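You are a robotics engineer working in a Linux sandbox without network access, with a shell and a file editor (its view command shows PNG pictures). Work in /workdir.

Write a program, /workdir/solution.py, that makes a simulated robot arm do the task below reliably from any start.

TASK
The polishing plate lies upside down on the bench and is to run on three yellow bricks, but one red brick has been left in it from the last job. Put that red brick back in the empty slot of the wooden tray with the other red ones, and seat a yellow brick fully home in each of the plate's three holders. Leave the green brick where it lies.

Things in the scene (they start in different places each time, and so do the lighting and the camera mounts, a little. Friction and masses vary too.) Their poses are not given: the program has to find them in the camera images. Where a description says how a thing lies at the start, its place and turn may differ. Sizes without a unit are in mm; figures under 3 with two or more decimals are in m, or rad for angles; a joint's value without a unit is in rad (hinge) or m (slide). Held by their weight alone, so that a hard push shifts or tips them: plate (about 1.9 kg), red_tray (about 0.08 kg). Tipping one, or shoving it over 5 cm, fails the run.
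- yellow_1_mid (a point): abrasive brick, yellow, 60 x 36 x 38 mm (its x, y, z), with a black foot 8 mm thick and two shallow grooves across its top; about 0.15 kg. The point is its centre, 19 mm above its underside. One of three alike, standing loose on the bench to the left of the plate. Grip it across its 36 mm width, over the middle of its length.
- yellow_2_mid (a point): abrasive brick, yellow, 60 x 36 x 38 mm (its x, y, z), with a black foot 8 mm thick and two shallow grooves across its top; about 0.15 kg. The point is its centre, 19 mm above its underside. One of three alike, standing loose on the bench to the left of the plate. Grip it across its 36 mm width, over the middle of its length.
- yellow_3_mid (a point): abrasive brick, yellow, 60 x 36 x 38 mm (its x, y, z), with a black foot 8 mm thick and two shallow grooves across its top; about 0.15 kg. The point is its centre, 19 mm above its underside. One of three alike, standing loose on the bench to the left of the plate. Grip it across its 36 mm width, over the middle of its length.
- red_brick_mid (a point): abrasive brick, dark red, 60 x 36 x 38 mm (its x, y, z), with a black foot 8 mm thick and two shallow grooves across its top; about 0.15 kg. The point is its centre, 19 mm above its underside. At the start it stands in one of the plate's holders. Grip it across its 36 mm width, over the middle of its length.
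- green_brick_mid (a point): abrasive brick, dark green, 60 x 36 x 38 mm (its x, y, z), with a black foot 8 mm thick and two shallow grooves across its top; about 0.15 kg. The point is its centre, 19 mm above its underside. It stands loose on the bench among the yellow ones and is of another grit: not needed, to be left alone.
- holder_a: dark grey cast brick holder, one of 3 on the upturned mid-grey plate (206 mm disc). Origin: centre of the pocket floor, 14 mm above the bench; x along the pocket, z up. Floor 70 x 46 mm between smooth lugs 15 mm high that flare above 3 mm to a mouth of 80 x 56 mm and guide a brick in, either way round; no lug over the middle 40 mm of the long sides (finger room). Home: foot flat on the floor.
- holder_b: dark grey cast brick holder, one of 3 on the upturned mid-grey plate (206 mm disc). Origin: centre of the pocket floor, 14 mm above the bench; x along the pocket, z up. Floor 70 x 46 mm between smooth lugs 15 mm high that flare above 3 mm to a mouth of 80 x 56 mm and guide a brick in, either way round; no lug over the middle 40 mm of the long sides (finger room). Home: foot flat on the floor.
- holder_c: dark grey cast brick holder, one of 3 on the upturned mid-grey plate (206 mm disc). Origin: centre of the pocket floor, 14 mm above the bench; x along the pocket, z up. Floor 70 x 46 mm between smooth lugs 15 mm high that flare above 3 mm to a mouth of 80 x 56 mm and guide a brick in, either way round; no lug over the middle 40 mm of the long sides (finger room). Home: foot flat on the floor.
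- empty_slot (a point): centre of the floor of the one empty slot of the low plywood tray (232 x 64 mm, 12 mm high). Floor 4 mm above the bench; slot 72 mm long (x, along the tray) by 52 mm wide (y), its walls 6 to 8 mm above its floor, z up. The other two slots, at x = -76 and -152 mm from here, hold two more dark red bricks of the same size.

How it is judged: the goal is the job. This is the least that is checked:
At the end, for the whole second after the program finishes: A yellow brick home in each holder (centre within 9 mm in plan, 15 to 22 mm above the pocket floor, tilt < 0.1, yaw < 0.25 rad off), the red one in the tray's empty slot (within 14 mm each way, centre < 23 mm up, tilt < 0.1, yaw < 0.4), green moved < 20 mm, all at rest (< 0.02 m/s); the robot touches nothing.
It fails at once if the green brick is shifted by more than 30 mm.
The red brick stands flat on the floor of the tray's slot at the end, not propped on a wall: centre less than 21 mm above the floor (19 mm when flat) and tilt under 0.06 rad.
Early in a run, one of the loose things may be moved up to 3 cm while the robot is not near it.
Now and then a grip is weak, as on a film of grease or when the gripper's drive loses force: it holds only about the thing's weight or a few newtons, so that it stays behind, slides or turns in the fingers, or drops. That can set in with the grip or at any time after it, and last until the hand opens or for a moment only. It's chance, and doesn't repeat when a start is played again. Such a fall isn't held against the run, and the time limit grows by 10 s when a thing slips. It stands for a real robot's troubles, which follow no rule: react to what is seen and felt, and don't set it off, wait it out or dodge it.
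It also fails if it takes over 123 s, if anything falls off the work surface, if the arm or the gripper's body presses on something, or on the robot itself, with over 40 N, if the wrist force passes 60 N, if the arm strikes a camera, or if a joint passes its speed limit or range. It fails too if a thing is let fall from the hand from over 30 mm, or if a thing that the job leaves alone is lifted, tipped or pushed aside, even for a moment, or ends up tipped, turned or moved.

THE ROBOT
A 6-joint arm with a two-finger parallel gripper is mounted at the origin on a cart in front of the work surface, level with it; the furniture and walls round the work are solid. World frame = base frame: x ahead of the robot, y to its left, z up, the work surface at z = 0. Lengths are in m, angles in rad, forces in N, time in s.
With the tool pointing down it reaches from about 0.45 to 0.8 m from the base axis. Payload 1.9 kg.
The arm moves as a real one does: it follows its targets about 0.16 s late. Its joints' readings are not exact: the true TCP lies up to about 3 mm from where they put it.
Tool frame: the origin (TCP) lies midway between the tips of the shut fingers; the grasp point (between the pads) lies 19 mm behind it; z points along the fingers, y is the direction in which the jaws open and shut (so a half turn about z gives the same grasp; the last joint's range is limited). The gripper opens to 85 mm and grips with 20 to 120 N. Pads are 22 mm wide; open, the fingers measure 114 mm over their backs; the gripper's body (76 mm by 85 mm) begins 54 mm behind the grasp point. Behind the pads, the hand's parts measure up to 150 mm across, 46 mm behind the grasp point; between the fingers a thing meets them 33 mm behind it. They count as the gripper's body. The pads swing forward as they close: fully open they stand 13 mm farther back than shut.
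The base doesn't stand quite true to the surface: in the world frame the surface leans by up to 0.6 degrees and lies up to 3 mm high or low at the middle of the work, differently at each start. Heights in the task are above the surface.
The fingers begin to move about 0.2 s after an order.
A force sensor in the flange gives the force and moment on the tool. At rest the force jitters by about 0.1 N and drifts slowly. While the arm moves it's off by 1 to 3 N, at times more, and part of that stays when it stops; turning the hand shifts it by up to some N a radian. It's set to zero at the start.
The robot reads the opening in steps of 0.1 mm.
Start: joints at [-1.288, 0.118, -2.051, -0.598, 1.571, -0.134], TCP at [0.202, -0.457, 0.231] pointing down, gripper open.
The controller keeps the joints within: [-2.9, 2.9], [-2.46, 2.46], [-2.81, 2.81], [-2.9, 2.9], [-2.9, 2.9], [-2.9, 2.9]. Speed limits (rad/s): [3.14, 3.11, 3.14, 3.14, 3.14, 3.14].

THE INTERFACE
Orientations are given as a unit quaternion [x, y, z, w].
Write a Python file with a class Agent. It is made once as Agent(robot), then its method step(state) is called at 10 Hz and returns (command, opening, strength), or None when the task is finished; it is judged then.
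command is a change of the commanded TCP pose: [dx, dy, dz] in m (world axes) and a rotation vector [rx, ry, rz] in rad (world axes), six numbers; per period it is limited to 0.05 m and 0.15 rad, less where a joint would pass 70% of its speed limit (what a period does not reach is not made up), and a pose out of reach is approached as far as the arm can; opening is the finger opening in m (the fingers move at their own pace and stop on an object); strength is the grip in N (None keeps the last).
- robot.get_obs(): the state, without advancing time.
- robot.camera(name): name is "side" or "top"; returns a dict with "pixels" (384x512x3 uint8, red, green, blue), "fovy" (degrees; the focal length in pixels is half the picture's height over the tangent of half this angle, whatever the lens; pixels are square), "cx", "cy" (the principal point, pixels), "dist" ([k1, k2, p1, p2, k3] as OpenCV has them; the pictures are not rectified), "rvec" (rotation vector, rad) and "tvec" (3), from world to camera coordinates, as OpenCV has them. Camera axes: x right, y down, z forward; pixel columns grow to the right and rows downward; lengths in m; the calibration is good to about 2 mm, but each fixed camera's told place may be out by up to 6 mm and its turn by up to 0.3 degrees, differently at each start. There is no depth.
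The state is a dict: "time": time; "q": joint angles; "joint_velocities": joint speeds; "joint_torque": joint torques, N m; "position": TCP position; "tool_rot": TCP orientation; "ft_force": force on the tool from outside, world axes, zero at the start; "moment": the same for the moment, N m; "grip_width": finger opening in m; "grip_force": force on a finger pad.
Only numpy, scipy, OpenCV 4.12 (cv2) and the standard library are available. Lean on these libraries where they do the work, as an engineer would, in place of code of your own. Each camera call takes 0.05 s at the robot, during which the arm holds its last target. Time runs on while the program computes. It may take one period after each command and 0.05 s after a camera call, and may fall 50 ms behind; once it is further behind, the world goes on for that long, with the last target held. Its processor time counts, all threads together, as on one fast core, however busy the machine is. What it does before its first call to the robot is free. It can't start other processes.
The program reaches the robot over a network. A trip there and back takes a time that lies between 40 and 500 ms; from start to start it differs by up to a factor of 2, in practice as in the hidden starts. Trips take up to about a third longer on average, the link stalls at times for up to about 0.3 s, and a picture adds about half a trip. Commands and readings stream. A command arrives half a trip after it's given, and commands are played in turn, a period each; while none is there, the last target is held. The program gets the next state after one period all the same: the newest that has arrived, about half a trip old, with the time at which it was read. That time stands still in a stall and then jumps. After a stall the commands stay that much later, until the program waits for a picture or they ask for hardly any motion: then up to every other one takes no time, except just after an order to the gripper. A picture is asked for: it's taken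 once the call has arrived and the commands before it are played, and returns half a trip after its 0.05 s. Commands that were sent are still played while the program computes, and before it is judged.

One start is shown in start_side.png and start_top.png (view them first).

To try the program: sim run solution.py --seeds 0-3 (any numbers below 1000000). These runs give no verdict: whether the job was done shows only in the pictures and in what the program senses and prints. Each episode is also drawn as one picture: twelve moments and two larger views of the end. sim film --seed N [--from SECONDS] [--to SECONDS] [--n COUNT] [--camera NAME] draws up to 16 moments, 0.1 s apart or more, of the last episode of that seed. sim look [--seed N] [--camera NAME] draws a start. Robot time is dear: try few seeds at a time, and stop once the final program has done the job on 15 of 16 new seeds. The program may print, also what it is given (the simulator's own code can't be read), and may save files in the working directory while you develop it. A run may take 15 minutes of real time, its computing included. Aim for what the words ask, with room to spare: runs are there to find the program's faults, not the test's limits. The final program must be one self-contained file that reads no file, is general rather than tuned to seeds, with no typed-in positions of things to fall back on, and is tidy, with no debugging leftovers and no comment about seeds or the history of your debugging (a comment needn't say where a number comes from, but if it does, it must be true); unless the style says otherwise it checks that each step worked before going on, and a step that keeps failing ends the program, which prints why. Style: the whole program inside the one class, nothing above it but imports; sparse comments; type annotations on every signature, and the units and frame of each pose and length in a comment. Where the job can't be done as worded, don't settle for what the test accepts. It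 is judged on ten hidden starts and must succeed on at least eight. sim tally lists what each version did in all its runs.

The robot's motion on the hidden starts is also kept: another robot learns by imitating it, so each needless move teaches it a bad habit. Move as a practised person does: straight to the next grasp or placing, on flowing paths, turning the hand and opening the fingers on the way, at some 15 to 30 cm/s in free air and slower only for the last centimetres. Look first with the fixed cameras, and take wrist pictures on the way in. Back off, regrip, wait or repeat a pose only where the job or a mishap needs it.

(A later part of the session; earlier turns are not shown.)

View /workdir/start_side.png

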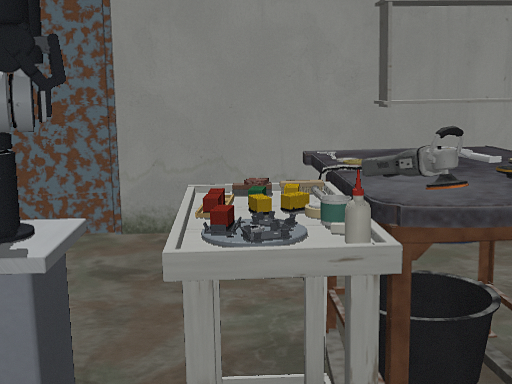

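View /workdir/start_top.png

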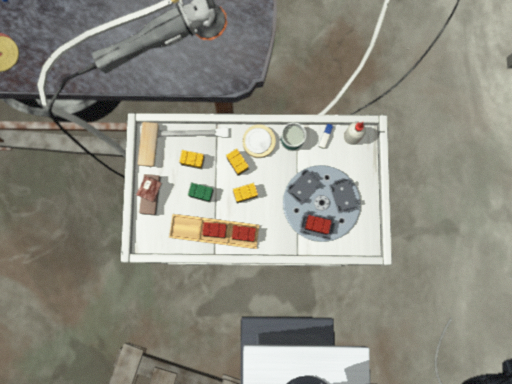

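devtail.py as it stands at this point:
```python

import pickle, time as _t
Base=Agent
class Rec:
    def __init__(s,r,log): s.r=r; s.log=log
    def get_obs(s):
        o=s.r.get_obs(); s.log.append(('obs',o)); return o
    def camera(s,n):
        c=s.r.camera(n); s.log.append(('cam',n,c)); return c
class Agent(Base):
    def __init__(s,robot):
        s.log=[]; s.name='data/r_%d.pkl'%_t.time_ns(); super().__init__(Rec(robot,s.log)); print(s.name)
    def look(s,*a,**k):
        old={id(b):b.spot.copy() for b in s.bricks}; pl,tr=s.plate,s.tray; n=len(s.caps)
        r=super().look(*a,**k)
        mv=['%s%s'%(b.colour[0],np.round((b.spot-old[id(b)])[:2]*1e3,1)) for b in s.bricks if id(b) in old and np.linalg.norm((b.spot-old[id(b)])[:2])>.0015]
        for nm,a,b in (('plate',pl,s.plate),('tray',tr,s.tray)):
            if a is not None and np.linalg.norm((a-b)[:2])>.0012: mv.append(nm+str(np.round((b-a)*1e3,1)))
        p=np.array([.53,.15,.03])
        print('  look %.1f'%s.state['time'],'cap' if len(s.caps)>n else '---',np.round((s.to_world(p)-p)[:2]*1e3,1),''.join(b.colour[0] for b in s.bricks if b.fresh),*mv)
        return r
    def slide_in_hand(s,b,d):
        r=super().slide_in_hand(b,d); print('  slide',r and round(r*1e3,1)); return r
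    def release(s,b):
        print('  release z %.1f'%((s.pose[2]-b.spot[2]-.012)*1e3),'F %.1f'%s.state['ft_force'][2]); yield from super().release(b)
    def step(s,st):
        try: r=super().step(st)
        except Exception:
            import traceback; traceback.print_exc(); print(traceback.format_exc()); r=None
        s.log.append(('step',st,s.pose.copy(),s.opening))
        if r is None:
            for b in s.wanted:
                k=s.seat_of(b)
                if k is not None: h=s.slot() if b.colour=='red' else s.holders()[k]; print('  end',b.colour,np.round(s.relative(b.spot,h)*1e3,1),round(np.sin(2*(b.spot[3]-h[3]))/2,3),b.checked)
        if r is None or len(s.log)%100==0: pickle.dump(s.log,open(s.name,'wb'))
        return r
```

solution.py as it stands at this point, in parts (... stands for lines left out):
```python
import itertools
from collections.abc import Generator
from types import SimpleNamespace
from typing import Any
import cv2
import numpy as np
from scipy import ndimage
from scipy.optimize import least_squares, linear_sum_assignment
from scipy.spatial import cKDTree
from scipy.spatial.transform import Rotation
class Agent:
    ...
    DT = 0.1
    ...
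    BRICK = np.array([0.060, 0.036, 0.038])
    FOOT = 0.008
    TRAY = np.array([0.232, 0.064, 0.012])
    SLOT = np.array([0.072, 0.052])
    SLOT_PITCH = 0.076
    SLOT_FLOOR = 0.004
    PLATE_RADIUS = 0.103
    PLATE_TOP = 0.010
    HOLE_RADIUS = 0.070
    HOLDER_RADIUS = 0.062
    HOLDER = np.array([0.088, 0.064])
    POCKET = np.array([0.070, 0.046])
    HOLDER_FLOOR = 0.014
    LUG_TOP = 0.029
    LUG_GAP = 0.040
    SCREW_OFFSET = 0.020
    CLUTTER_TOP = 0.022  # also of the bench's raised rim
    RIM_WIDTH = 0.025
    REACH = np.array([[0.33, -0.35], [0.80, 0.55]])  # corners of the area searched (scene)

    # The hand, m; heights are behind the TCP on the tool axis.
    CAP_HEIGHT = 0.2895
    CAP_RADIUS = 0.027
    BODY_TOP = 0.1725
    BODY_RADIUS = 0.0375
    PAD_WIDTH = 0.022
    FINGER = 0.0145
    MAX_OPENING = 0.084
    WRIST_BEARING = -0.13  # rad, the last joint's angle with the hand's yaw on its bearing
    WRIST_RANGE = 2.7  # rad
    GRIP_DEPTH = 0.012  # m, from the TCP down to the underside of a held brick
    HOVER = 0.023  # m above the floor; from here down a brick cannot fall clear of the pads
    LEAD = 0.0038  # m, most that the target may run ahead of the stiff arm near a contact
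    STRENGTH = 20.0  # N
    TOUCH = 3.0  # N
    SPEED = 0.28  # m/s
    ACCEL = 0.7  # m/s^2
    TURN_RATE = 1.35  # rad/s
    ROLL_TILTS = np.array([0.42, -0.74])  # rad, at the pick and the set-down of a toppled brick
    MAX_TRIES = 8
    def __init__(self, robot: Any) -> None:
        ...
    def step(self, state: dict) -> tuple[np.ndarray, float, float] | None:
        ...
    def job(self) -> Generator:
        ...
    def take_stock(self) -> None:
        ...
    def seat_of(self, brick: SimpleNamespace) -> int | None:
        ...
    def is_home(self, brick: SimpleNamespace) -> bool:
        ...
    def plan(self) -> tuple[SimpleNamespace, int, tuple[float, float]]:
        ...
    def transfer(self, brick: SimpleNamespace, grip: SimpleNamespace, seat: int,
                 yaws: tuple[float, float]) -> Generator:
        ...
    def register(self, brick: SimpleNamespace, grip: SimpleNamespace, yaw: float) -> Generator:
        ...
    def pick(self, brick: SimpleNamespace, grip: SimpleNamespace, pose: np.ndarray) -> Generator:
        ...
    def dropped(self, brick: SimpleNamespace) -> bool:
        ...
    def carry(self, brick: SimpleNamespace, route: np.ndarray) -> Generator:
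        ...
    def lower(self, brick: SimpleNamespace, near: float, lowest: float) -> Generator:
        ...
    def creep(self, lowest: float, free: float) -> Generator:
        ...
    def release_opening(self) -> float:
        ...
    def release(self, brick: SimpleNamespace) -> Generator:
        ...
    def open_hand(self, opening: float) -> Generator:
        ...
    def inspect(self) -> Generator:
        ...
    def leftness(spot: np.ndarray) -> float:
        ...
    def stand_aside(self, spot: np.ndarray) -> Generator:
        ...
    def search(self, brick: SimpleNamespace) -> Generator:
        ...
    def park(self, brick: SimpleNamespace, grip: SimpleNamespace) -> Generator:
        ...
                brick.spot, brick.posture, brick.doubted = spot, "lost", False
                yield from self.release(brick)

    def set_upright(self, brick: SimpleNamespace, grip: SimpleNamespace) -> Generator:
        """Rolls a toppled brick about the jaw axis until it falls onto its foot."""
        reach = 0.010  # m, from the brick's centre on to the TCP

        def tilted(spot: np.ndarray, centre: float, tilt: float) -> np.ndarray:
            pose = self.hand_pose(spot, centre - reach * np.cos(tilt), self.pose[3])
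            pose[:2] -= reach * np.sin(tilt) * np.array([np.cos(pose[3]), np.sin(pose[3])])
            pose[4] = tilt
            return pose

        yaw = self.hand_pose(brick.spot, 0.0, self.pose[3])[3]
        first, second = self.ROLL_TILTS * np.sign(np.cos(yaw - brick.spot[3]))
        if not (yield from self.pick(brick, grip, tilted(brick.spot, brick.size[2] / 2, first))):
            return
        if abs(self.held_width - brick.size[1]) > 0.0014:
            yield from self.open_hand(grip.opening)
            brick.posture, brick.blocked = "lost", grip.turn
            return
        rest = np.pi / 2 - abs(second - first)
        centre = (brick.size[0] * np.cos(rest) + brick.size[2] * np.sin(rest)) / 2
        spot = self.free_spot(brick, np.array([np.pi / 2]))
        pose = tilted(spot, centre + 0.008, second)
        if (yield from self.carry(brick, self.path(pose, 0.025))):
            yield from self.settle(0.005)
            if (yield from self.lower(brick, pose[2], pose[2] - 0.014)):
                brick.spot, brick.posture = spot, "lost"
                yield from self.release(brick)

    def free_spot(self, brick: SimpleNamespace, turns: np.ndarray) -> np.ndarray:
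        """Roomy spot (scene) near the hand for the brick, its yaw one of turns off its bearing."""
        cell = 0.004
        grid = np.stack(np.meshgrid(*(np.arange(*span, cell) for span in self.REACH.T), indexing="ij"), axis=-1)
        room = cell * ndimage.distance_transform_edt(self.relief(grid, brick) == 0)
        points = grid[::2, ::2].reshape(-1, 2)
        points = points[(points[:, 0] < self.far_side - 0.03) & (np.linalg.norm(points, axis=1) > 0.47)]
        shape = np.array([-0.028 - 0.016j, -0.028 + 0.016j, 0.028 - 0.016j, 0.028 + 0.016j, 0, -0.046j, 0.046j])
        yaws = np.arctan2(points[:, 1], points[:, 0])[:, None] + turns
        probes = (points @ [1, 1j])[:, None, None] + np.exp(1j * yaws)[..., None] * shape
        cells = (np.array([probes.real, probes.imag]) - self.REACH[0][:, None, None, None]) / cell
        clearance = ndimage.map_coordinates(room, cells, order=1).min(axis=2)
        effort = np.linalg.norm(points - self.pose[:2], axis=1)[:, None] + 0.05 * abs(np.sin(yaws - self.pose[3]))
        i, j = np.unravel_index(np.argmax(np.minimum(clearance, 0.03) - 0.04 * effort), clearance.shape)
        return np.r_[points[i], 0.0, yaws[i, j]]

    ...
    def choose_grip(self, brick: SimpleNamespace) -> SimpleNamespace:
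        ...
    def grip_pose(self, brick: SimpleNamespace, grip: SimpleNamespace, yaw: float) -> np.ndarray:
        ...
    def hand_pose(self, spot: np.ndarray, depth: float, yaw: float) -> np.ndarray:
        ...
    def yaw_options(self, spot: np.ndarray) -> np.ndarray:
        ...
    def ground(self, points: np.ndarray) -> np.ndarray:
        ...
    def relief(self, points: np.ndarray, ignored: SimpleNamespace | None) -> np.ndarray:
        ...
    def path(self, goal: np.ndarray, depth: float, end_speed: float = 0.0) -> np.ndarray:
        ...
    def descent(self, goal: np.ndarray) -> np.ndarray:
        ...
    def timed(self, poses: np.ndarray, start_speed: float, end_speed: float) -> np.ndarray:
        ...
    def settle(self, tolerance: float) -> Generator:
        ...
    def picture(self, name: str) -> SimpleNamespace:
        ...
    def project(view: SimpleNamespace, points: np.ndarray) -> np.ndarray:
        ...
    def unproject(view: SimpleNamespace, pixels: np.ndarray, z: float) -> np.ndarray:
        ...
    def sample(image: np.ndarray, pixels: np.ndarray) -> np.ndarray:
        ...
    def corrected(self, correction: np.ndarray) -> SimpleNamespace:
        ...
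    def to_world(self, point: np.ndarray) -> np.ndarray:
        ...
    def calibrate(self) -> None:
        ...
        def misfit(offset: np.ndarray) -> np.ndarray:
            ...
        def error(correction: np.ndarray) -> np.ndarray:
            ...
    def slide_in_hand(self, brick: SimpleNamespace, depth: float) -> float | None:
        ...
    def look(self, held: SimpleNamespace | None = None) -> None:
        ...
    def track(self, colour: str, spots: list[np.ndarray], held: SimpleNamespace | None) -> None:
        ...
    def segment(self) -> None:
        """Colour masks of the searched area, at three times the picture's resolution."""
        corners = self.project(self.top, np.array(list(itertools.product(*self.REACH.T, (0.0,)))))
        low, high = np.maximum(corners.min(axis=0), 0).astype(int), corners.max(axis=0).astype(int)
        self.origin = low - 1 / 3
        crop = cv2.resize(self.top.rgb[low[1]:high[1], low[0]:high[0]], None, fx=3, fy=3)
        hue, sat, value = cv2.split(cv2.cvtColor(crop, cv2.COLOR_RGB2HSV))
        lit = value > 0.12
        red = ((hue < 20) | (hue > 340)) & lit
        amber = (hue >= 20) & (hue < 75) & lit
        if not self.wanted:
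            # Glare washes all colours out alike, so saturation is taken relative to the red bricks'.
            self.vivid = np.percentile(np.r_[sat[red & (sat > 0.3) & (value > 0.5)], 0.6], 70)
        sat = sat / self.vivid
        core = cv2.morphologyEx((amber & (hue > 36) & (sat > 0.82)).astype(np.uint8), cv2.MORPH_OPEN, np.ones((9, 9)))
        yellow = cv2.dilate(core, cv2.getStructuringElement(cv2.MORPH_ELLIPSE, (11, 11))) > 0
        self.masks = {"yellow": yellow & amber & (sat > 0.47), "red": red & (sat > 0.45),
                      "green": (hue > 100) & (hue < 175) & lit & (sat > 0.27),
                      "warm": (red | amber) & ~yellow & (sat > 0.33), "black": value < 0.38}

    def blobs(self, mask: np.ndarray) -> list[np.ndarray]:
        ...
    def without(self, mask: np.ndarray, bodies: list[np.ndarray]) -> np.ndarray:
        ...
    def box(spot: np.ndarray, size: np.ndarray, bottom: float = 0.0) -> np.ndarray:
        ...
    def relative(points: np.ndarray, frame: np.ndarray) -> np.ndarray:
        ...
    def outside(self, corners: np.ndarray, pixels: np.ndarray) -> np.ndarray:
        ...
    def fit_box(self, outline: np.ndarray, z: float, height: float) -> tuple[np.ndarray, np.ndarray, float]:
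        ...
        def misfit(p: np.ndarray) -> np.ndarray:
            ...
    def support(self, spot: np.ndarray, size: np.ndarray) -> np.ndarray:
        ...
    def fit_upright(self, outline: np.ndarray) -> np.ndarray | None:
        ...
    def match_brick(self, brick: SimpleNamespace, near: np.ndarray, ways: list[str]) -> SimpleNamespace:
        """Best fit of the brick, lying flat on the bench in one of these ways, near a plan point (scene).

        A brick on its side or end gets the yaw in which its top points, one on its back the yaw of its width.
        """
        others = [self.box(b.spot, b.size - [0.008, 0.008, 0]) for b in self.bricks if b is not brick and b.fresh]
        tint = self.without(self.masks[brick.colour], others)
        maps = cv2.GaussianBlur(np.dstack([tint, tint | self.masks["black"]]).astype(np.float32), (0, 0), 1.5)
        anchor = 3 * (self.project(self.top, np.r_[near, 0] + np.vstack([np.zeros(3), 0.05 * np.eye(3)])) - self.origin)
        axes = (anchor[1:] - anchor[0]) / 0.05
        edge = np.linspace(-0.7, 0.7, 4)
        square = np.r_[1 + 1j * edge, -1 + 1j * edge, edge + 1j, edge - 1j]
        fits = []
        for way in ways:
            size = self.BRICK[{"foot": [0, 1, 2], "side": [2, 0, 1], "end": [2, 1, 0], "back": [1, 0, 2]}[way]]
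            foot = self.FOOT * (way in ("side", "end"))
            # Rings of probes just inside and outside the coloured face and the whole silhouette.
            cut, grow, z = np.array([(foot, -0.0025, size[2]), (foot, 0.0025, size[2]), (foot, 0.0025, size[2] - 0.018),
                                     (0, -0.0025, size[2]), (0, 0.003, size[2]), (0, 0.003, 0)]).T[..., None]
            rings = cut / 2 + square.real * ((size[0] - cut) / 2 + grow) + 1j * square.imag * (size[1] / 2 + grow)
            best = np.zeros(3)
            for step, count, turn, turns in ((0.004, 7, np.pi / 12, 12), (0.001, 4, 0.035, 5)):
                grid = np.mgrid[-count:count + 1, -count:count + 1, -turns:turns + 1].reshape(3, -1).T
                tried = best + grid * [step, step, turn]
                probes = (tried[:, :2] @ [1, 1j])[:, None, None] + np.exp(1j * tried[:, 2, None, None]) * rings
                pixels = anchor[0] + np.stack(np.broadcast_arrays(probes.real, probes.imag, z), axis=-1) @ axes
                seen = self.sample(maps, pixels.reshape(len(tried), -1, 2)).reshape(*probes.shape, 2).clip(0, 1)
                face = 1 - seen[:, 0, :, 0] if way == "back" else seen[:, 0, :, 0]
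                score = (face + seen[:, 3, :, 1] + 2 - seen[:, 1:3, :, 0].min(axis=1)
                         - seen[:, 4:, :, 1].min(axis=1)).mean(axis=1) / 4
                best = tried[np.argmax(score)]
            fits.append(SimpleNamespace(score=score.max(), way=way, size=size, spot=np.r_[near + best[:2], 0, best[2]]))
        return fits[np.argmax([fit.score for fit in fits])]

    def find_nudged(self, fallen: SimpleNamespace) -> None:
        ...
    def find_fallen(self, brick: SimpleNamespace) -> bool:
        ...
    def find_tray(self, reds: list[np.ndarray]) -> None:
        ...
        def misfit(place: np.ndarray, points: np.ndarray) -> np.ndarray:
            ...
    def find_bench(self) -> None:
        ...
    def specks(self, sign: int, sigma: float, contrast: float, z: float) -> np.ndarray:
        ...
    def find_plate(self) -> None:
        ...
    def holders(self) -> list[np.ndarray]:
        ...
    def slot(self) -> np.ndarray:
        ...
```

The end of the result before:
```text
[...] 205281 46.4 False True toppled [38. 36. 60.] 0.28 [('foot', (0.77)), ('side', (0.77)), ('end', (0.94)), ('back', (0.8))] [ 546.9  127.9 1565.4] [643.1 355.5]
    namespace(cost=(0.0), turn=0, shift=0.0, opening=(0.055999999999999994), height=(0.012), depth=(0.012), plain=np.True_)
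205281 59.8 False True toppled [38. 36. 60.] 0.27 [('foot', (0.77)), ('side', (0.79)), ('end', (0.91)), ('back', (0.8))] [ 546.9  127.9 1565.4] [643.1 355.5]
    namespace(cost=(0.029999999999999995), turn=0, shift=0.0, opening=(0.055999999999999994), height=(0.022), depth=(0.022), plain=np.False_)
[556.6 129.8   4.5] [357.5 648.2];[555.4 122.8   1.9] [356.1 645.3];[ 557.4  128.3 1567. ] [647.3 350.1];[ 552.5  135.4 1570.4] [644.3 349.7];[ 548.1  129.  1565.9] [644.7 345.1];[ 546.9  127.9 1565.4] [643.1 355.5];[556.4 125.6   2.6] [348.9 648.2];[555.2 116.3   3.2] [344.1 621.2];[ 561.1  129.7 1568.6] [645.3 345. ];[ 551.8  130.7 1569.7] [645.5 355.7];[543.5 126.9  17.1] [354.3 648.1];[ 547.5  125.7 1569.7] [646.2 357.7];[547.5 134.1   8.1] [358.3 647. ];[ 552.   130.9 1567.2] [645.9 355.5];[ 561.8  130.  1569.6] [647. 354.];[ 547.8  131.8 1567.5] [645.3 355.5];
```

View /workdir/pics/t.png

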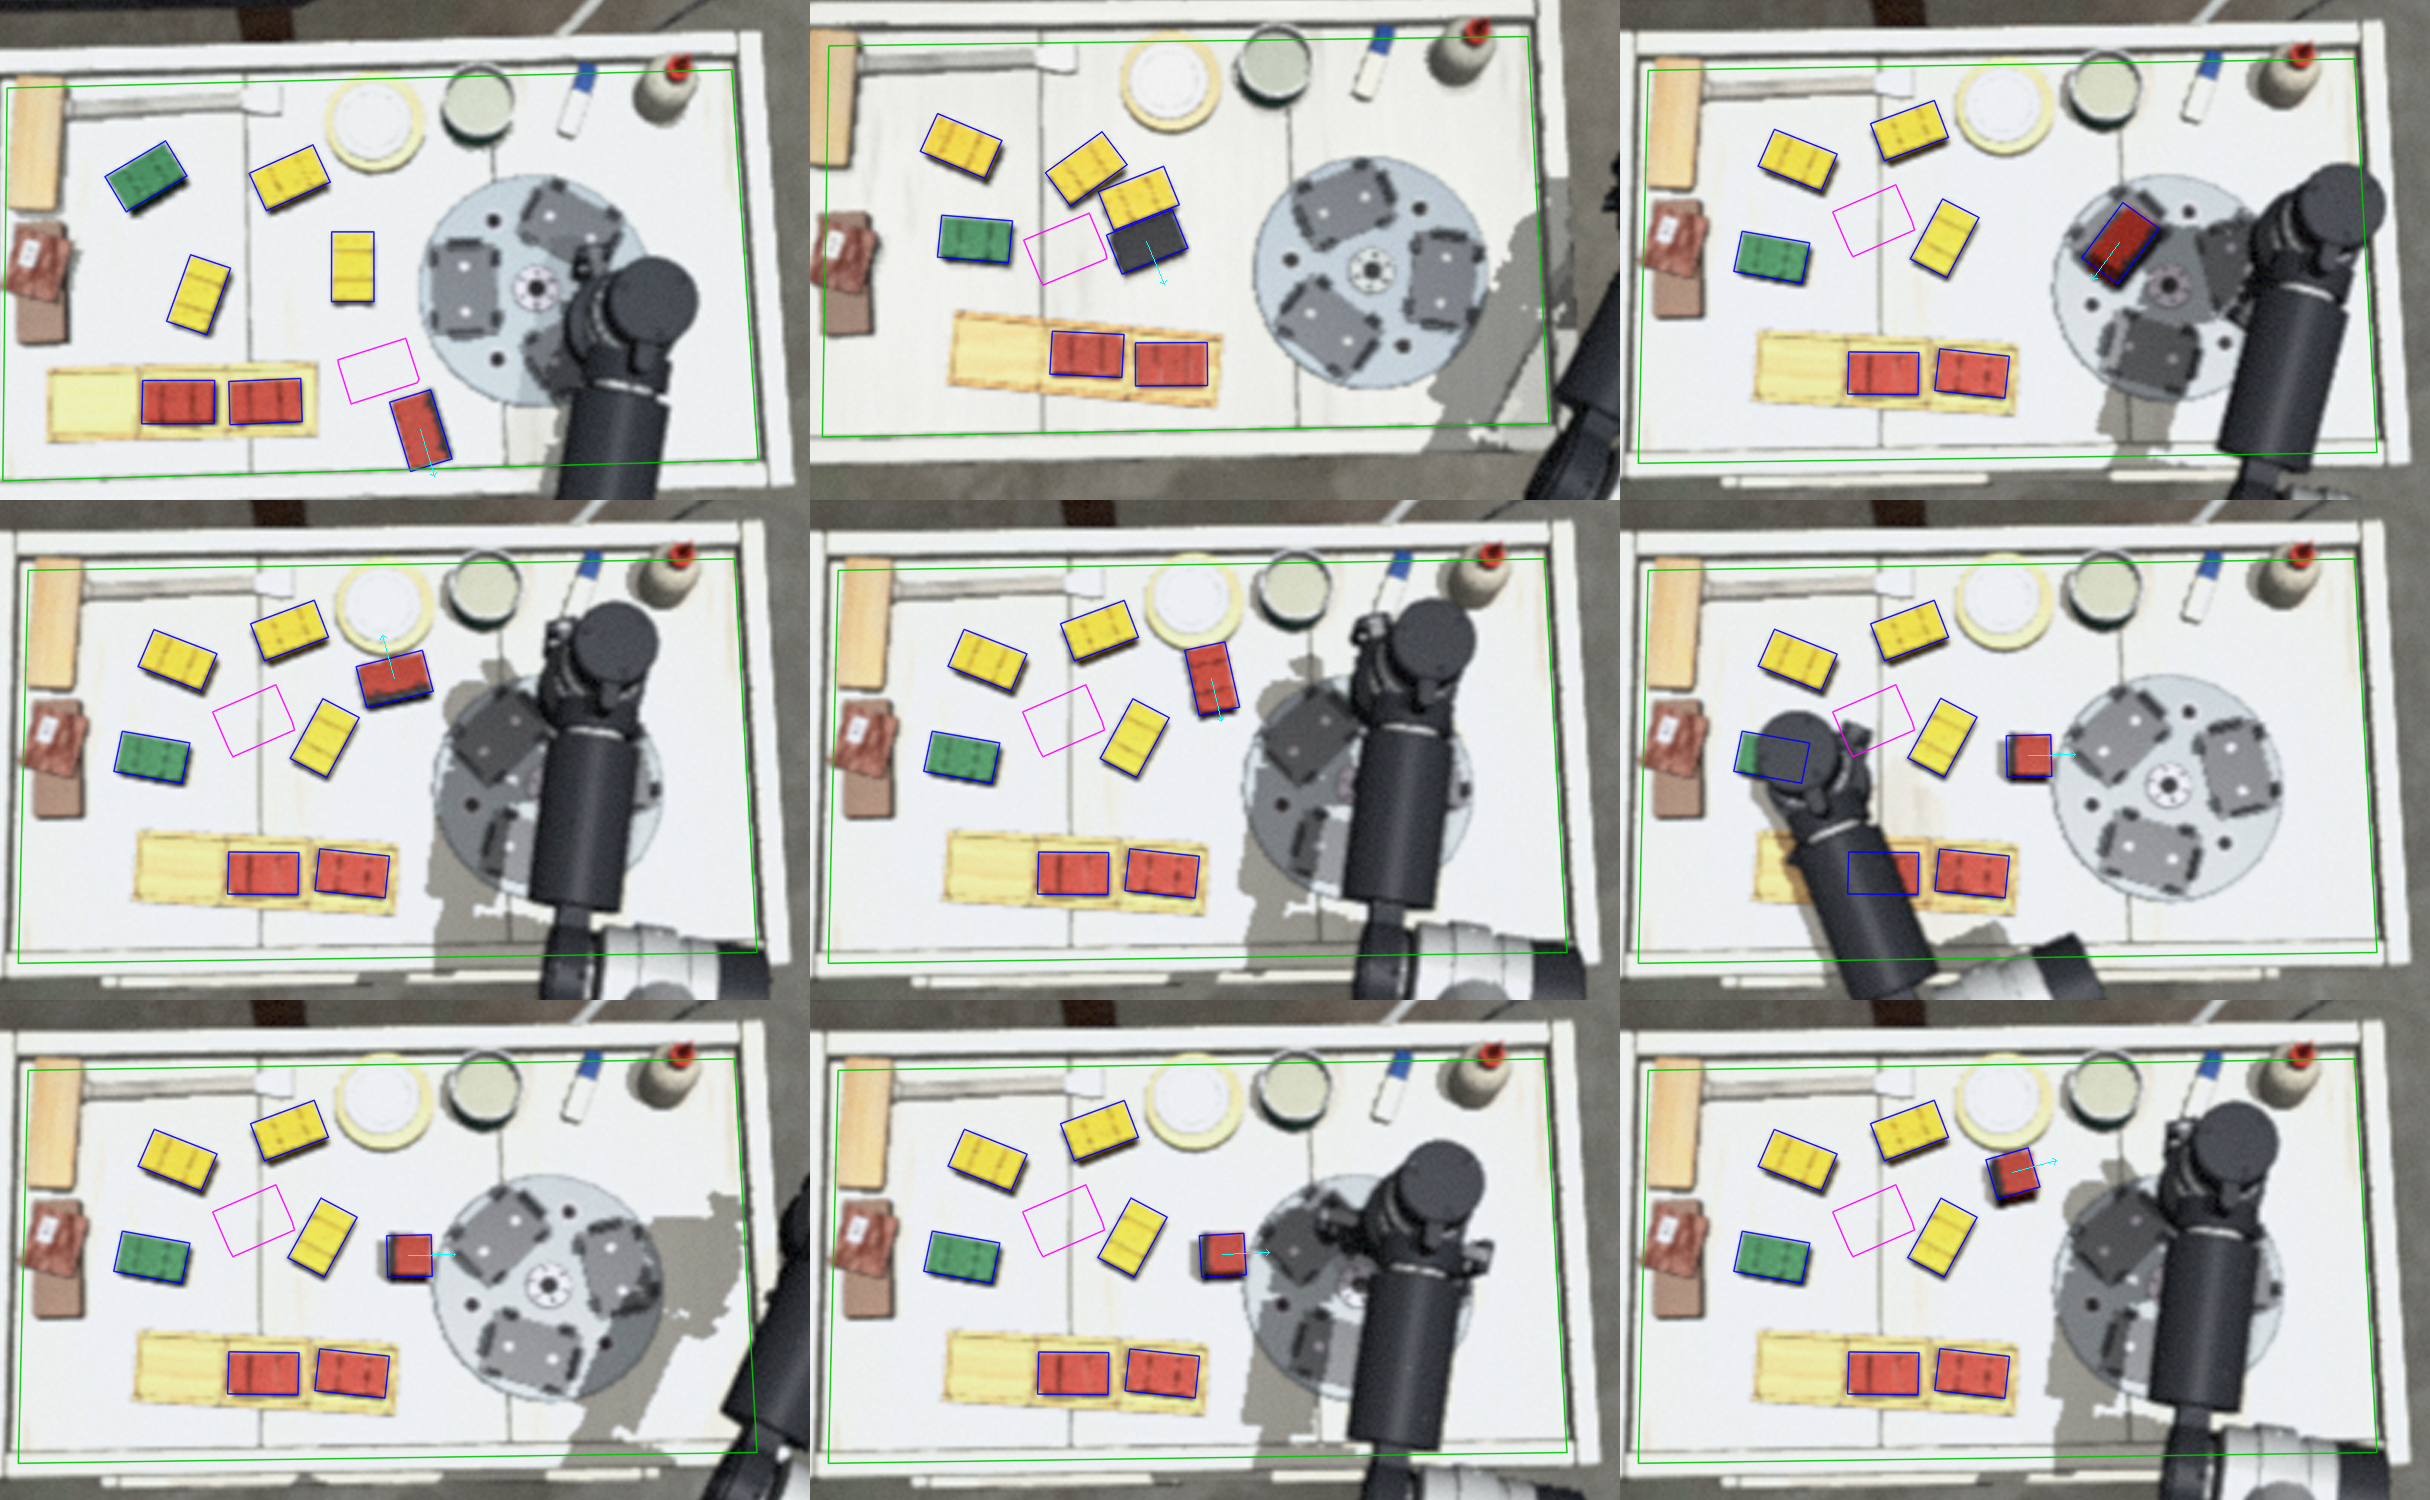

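```bash
cd /workdir; python3 - <<'E'
s=open('solution.py').read()
def rep(a,b):
    global s
    assert s.count(a)==1,a
    s=s.replace(a,b)
rep('''        maps = cv2.GaussianBlur(np.dstack([tint, tint | self.masks["black"]]).astype(np.float32), (0, 0), 1.5)''',
'''        face = tint & (self.value > 0.7 * cv2.dilate(self.value * tint, np.ones((13, 13))))
        maps = cv2.GaussianBlur(np.dstack([face, tint | self.masks["black"]]).astype(np.float32), (0, 0), 1.5)''')
rep("        lit = value > 0.12\n","        self.value, lit = value, value > 0.12\n")
rep("RIM_WIDTH = 0.025","RIM_WIDTH = 0.027")
rep("-0.046j, 0.046j","-0.05j, 0.05j")
rep('''        def tilted(spot: np.ndarray, centre: float, tilt: float) -> np.ndarray:
            pose = self.hand_pose(spot, centre - reach * np.cos(tilt), self.pose[3])''','''        def tilted(spot: np.ndarray, centre: float, yaw: float, tilt: float) -> np.ndarray:
            pose = self.hand_pose(spot, centre - reach * np.cos(tilt), yaw)''')
rep("brick.size[2] / 2, first))):","brick.size[2] / 2, yaw, first))):")
rep('''        pose = tilted(spot, centre + 0.008, second)
''','''        yaws = self.yaw_options(spot)
        body = np.sign(second) * np.linspace(0.05, 0.11, 7)[:, None] + 1j * np.linspace(-0.07, 0.07, 9)
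        body = spot[:2] @ [1, 1j] + np.outer(np.exp(1j * yaws), body)
        crowded = self.relief(np.stack([body.real, body.imag], axis=-1), brick).max(axis=1) > 0.04
        pose = tilted(spot, centre + 0.008, yaws[np.argmin(10 * crowded + abs(yaws - yaw))], second)
''')
open('solution.py','w').write(s)
E
python3 fall.py | sed 's/np.float[0-9]*//g' | grep -v namesp | cut -c1-140 | head -9
sed -i 's/s.at+3/s.at+2/; s/len(s.log)%100==0/XX/' inj.py;  sed -i 's/len(s.log)%100==0/len(s.log)%20==0/' devtail.py
(cat solution.py devtail.py inj.py; echo "WHICH=(1,)") > dinj.py; sim run dinj.py --seeds 4,7 | grep -v "  look"; (cat solution.py devtail.py inj.py; echo "WHICH=(3,)") > dinj.py; sim run dinj.py --seeds 8-10 | grep -v "  look"
```

```text
512493 9.6 False True toppled [38. 60. 36.] 0.34 [('foot', (0.92)), ('side', (0.94)), ('end', (0.83)), ('back', (0.81))] [ 548.1  129.  1565
703000 10.4 False True toppled [36. 60. 38.] 0.34 [('foot', (0.73)), ('side', (0.73)), ('end', (0.7)), ('back', (0.98))] [555.2 116.3   3.2]
205281 8.8 False True askew [60. 38. 38.] 0.32 [('foot', (0.77)), ('side', (0.8)), ('end', (0.8)), ('back', (0.8))] [ 546.9  127.9 1565.4] [
205281 22.4 False True toppled [38. 60. 36.] 0.36 [('foot', (0.9)), ('side', (0.96)), ('end', (0.88)), ('back', (0.82))] [ 546.9  127.9 1565
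205281 31.9 True True upright [60. 36. 38.] 0.35 [('foot', (0.97)), ('side', (0.92)), ('end', (0.88)), ('back', (0.77))] [ 546.9  127.9 1565
205281 36.6 False True toppled [38. 36. 60.] 0.37 [('foot', (0.75)), ('side', (0.76)), ('end', (0.96)), ('back', (0.85))] [ 546.9  127.9 156
205281 40.7 False True toppled [38. 36. 60.] 0.29 [('foot', (0.75)), ('side', (0.76)), ('end', (0.96)), ('back', (0.85))] [ 546.9  127.9 156
205281 46.4 False True toppled [38. 36. 60.] 0.29 [('foot', (0.76)), ('side', (0.76)), ('end', (0.96)), ('back', (0.85))] [ 546.9  127.9 156
205281 59.8 False True toppled [38. 36. 60.] 0.28 [('foot', (0.74)), ('side', (0.78)), ('end', (0.97)), ('back', (0.85))] [ 546.9  127.9 156
seed 4: ran (69.54 s, 1.83 s of it while the program computed)
  peaks (forces smoothed over 0.04 s; joint_speed as a share of its limit): {'wrist_N': 19.58, 'joint_speed': 0.54}
  printed:
    data/r_1799224674130248339.pkl
    INJECT 5.3
    A red brick slipped out at 6.0 s.
    The red brick lies toppled.
    A red brick slipped out at 14.2 s.
    The red brick lies toppled.
      release z 10.5 F 13.9
    The red brick lies toppled.
      release z 8.7 F 4.5
      slide -2.0
      release z 0.8 F 10.6
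      slide -1.5
      release z 1.4 F 2.6
      slide -2.0
      release z 1.4 F 4.4
      slide -4.0
      release z 2.7 F 14.8
    Done: the red brick is in the tray and the three yellow ones are home.
      end red [ 1.1 -0.4] -0.01 True
      end yellow [-0.1  0.5] -0.009 True
      end yellow [1.1 0.1] 0.002 True
      end yellow [ 1.1 -0.2] 0.008 True
seed 7: ran (82.51 s, 1.64 s of it while the program computed)
  peaks (forces smoothed over 0.04 s; joint_speed as a share of its limit): {'wrist_N': 18.75, 'joint_speed': 0.54}
  printed:
    data/r_1799224674132272092.pkl
    INJECT 5.7
    A red brick slipped out at 6.3 s.
    The red brick lies toppled.
      release z 5.0 F 13.0
      release z 1.2 F 11.7
      release z 1.2 F 12.7
      release z 1.2 F 12.4
      release z 1.2 F 17.6
    The red brick lies toppled.
      release z 0.3 F 9.1
    The red brick lies toppled.
      release z 5.2 F 13.9
    Stopped: a red brick is not in place after 8 tries.
seed 4 drawn, picture: /workdir/pics/film_28_4.png
seed 7 drawn, picture: /workdir/pics/film_28_7.png
2 run
seed 8: ran (51.93 s, 1.03 s of it while the program computed)
  peaks (forces smoothed over 0.04 s; joint_speed as a share of its limit): {'wrist_N': 23.58, 'joint_speed': 0.31}
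  printed:
    data/r_1799224788524143449.pkl
      slide 8.5
      release z 1.1 F 10.8
      slide None
      release z 1.8 F 10.5
    INJECT 21.8
    A yellow brick slipped out at 22.3 s.
      release z 1.4 F 7.5
      slide 3.0
      release z 1.4 F 13.7
      slide None
      release z 2.4 F 17.8
    Done: the red brick is in the tray and the three yellow ones are home.
      end red [0.8 0.1] -0.006 True
      end yellow [-2.1 -0.9] -0.01 True
      end yellow [-0.7 -0.2] 0.005 True
      end yellow [1.2 1.4] 0.021 True
seed 9: ran (90.63 s, 1.89 s of it while the program computed)
  peaks (forces smoothed over 0.04 s; joint_speed as a share of its limit): {'wrist_N': 19.14, 'joint_speed': 0.34}
  printed:
    data/r_1799224788624299408.pkl
      slide 3.0
      release z 0.6 F 11.2
      slide None
      release z 1.1 F 13.2
    INJECT 22.6
    A yellow brick slipped out at 23.4 s.
      release z 9.5 F 8.3
      release z 1.3 F 11.1
      release z 1.1 F 10.4
      release z 1.1 F 12.8
      release z 1.2 F 10.0
      release z 1.1 F 7.8
      release z 1.2 F 9.0
    Stopped: a yellow brick is not in place after 8 tries.
      end red [0.1 0.1] 0.002 True
      end yellow [2.1 1.6] 0.006 True
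seed 10: ran (84.34 s, 1.62 s of it while the program computed)
  peaks (forces smoothed over 0.04 s; joint_speed as a share of its limit): {'wrist_N': 17.46, 'joint_speed': 0.33}
  printed:
    data/r_1799224788617109707.pkl
      slide None
      release z 3.4 F 10.4
      slide -2.0
      release z -0.5 F 10.1
    INJECT 20.9
    A yellow brick slipped out at 21.5 s.
      release z 0.9 F 11.4
      release z 1.2 F 10.7
      release z 1.1 F 14.8
      release z 1.0 F 10.9
      release z 1.1 F 9.0
      release z 1.1 F 11.1
      release z 1.1 F 11.9
    Stopped: a yellow brick is not in place after 8 tries.
      end red [ 0.3 -1.3] -0.002 True
      end yellow [ 1.4 -0.4] 0.021 True
seed 8 drawn, picture: /workdir/pics/film_31_8.png
seed 9 drawn, picture: /workdir/pics/film_31_9.png
seed 10 drawn, picture: /workdir/pics/film_31_10.png
3 run
```

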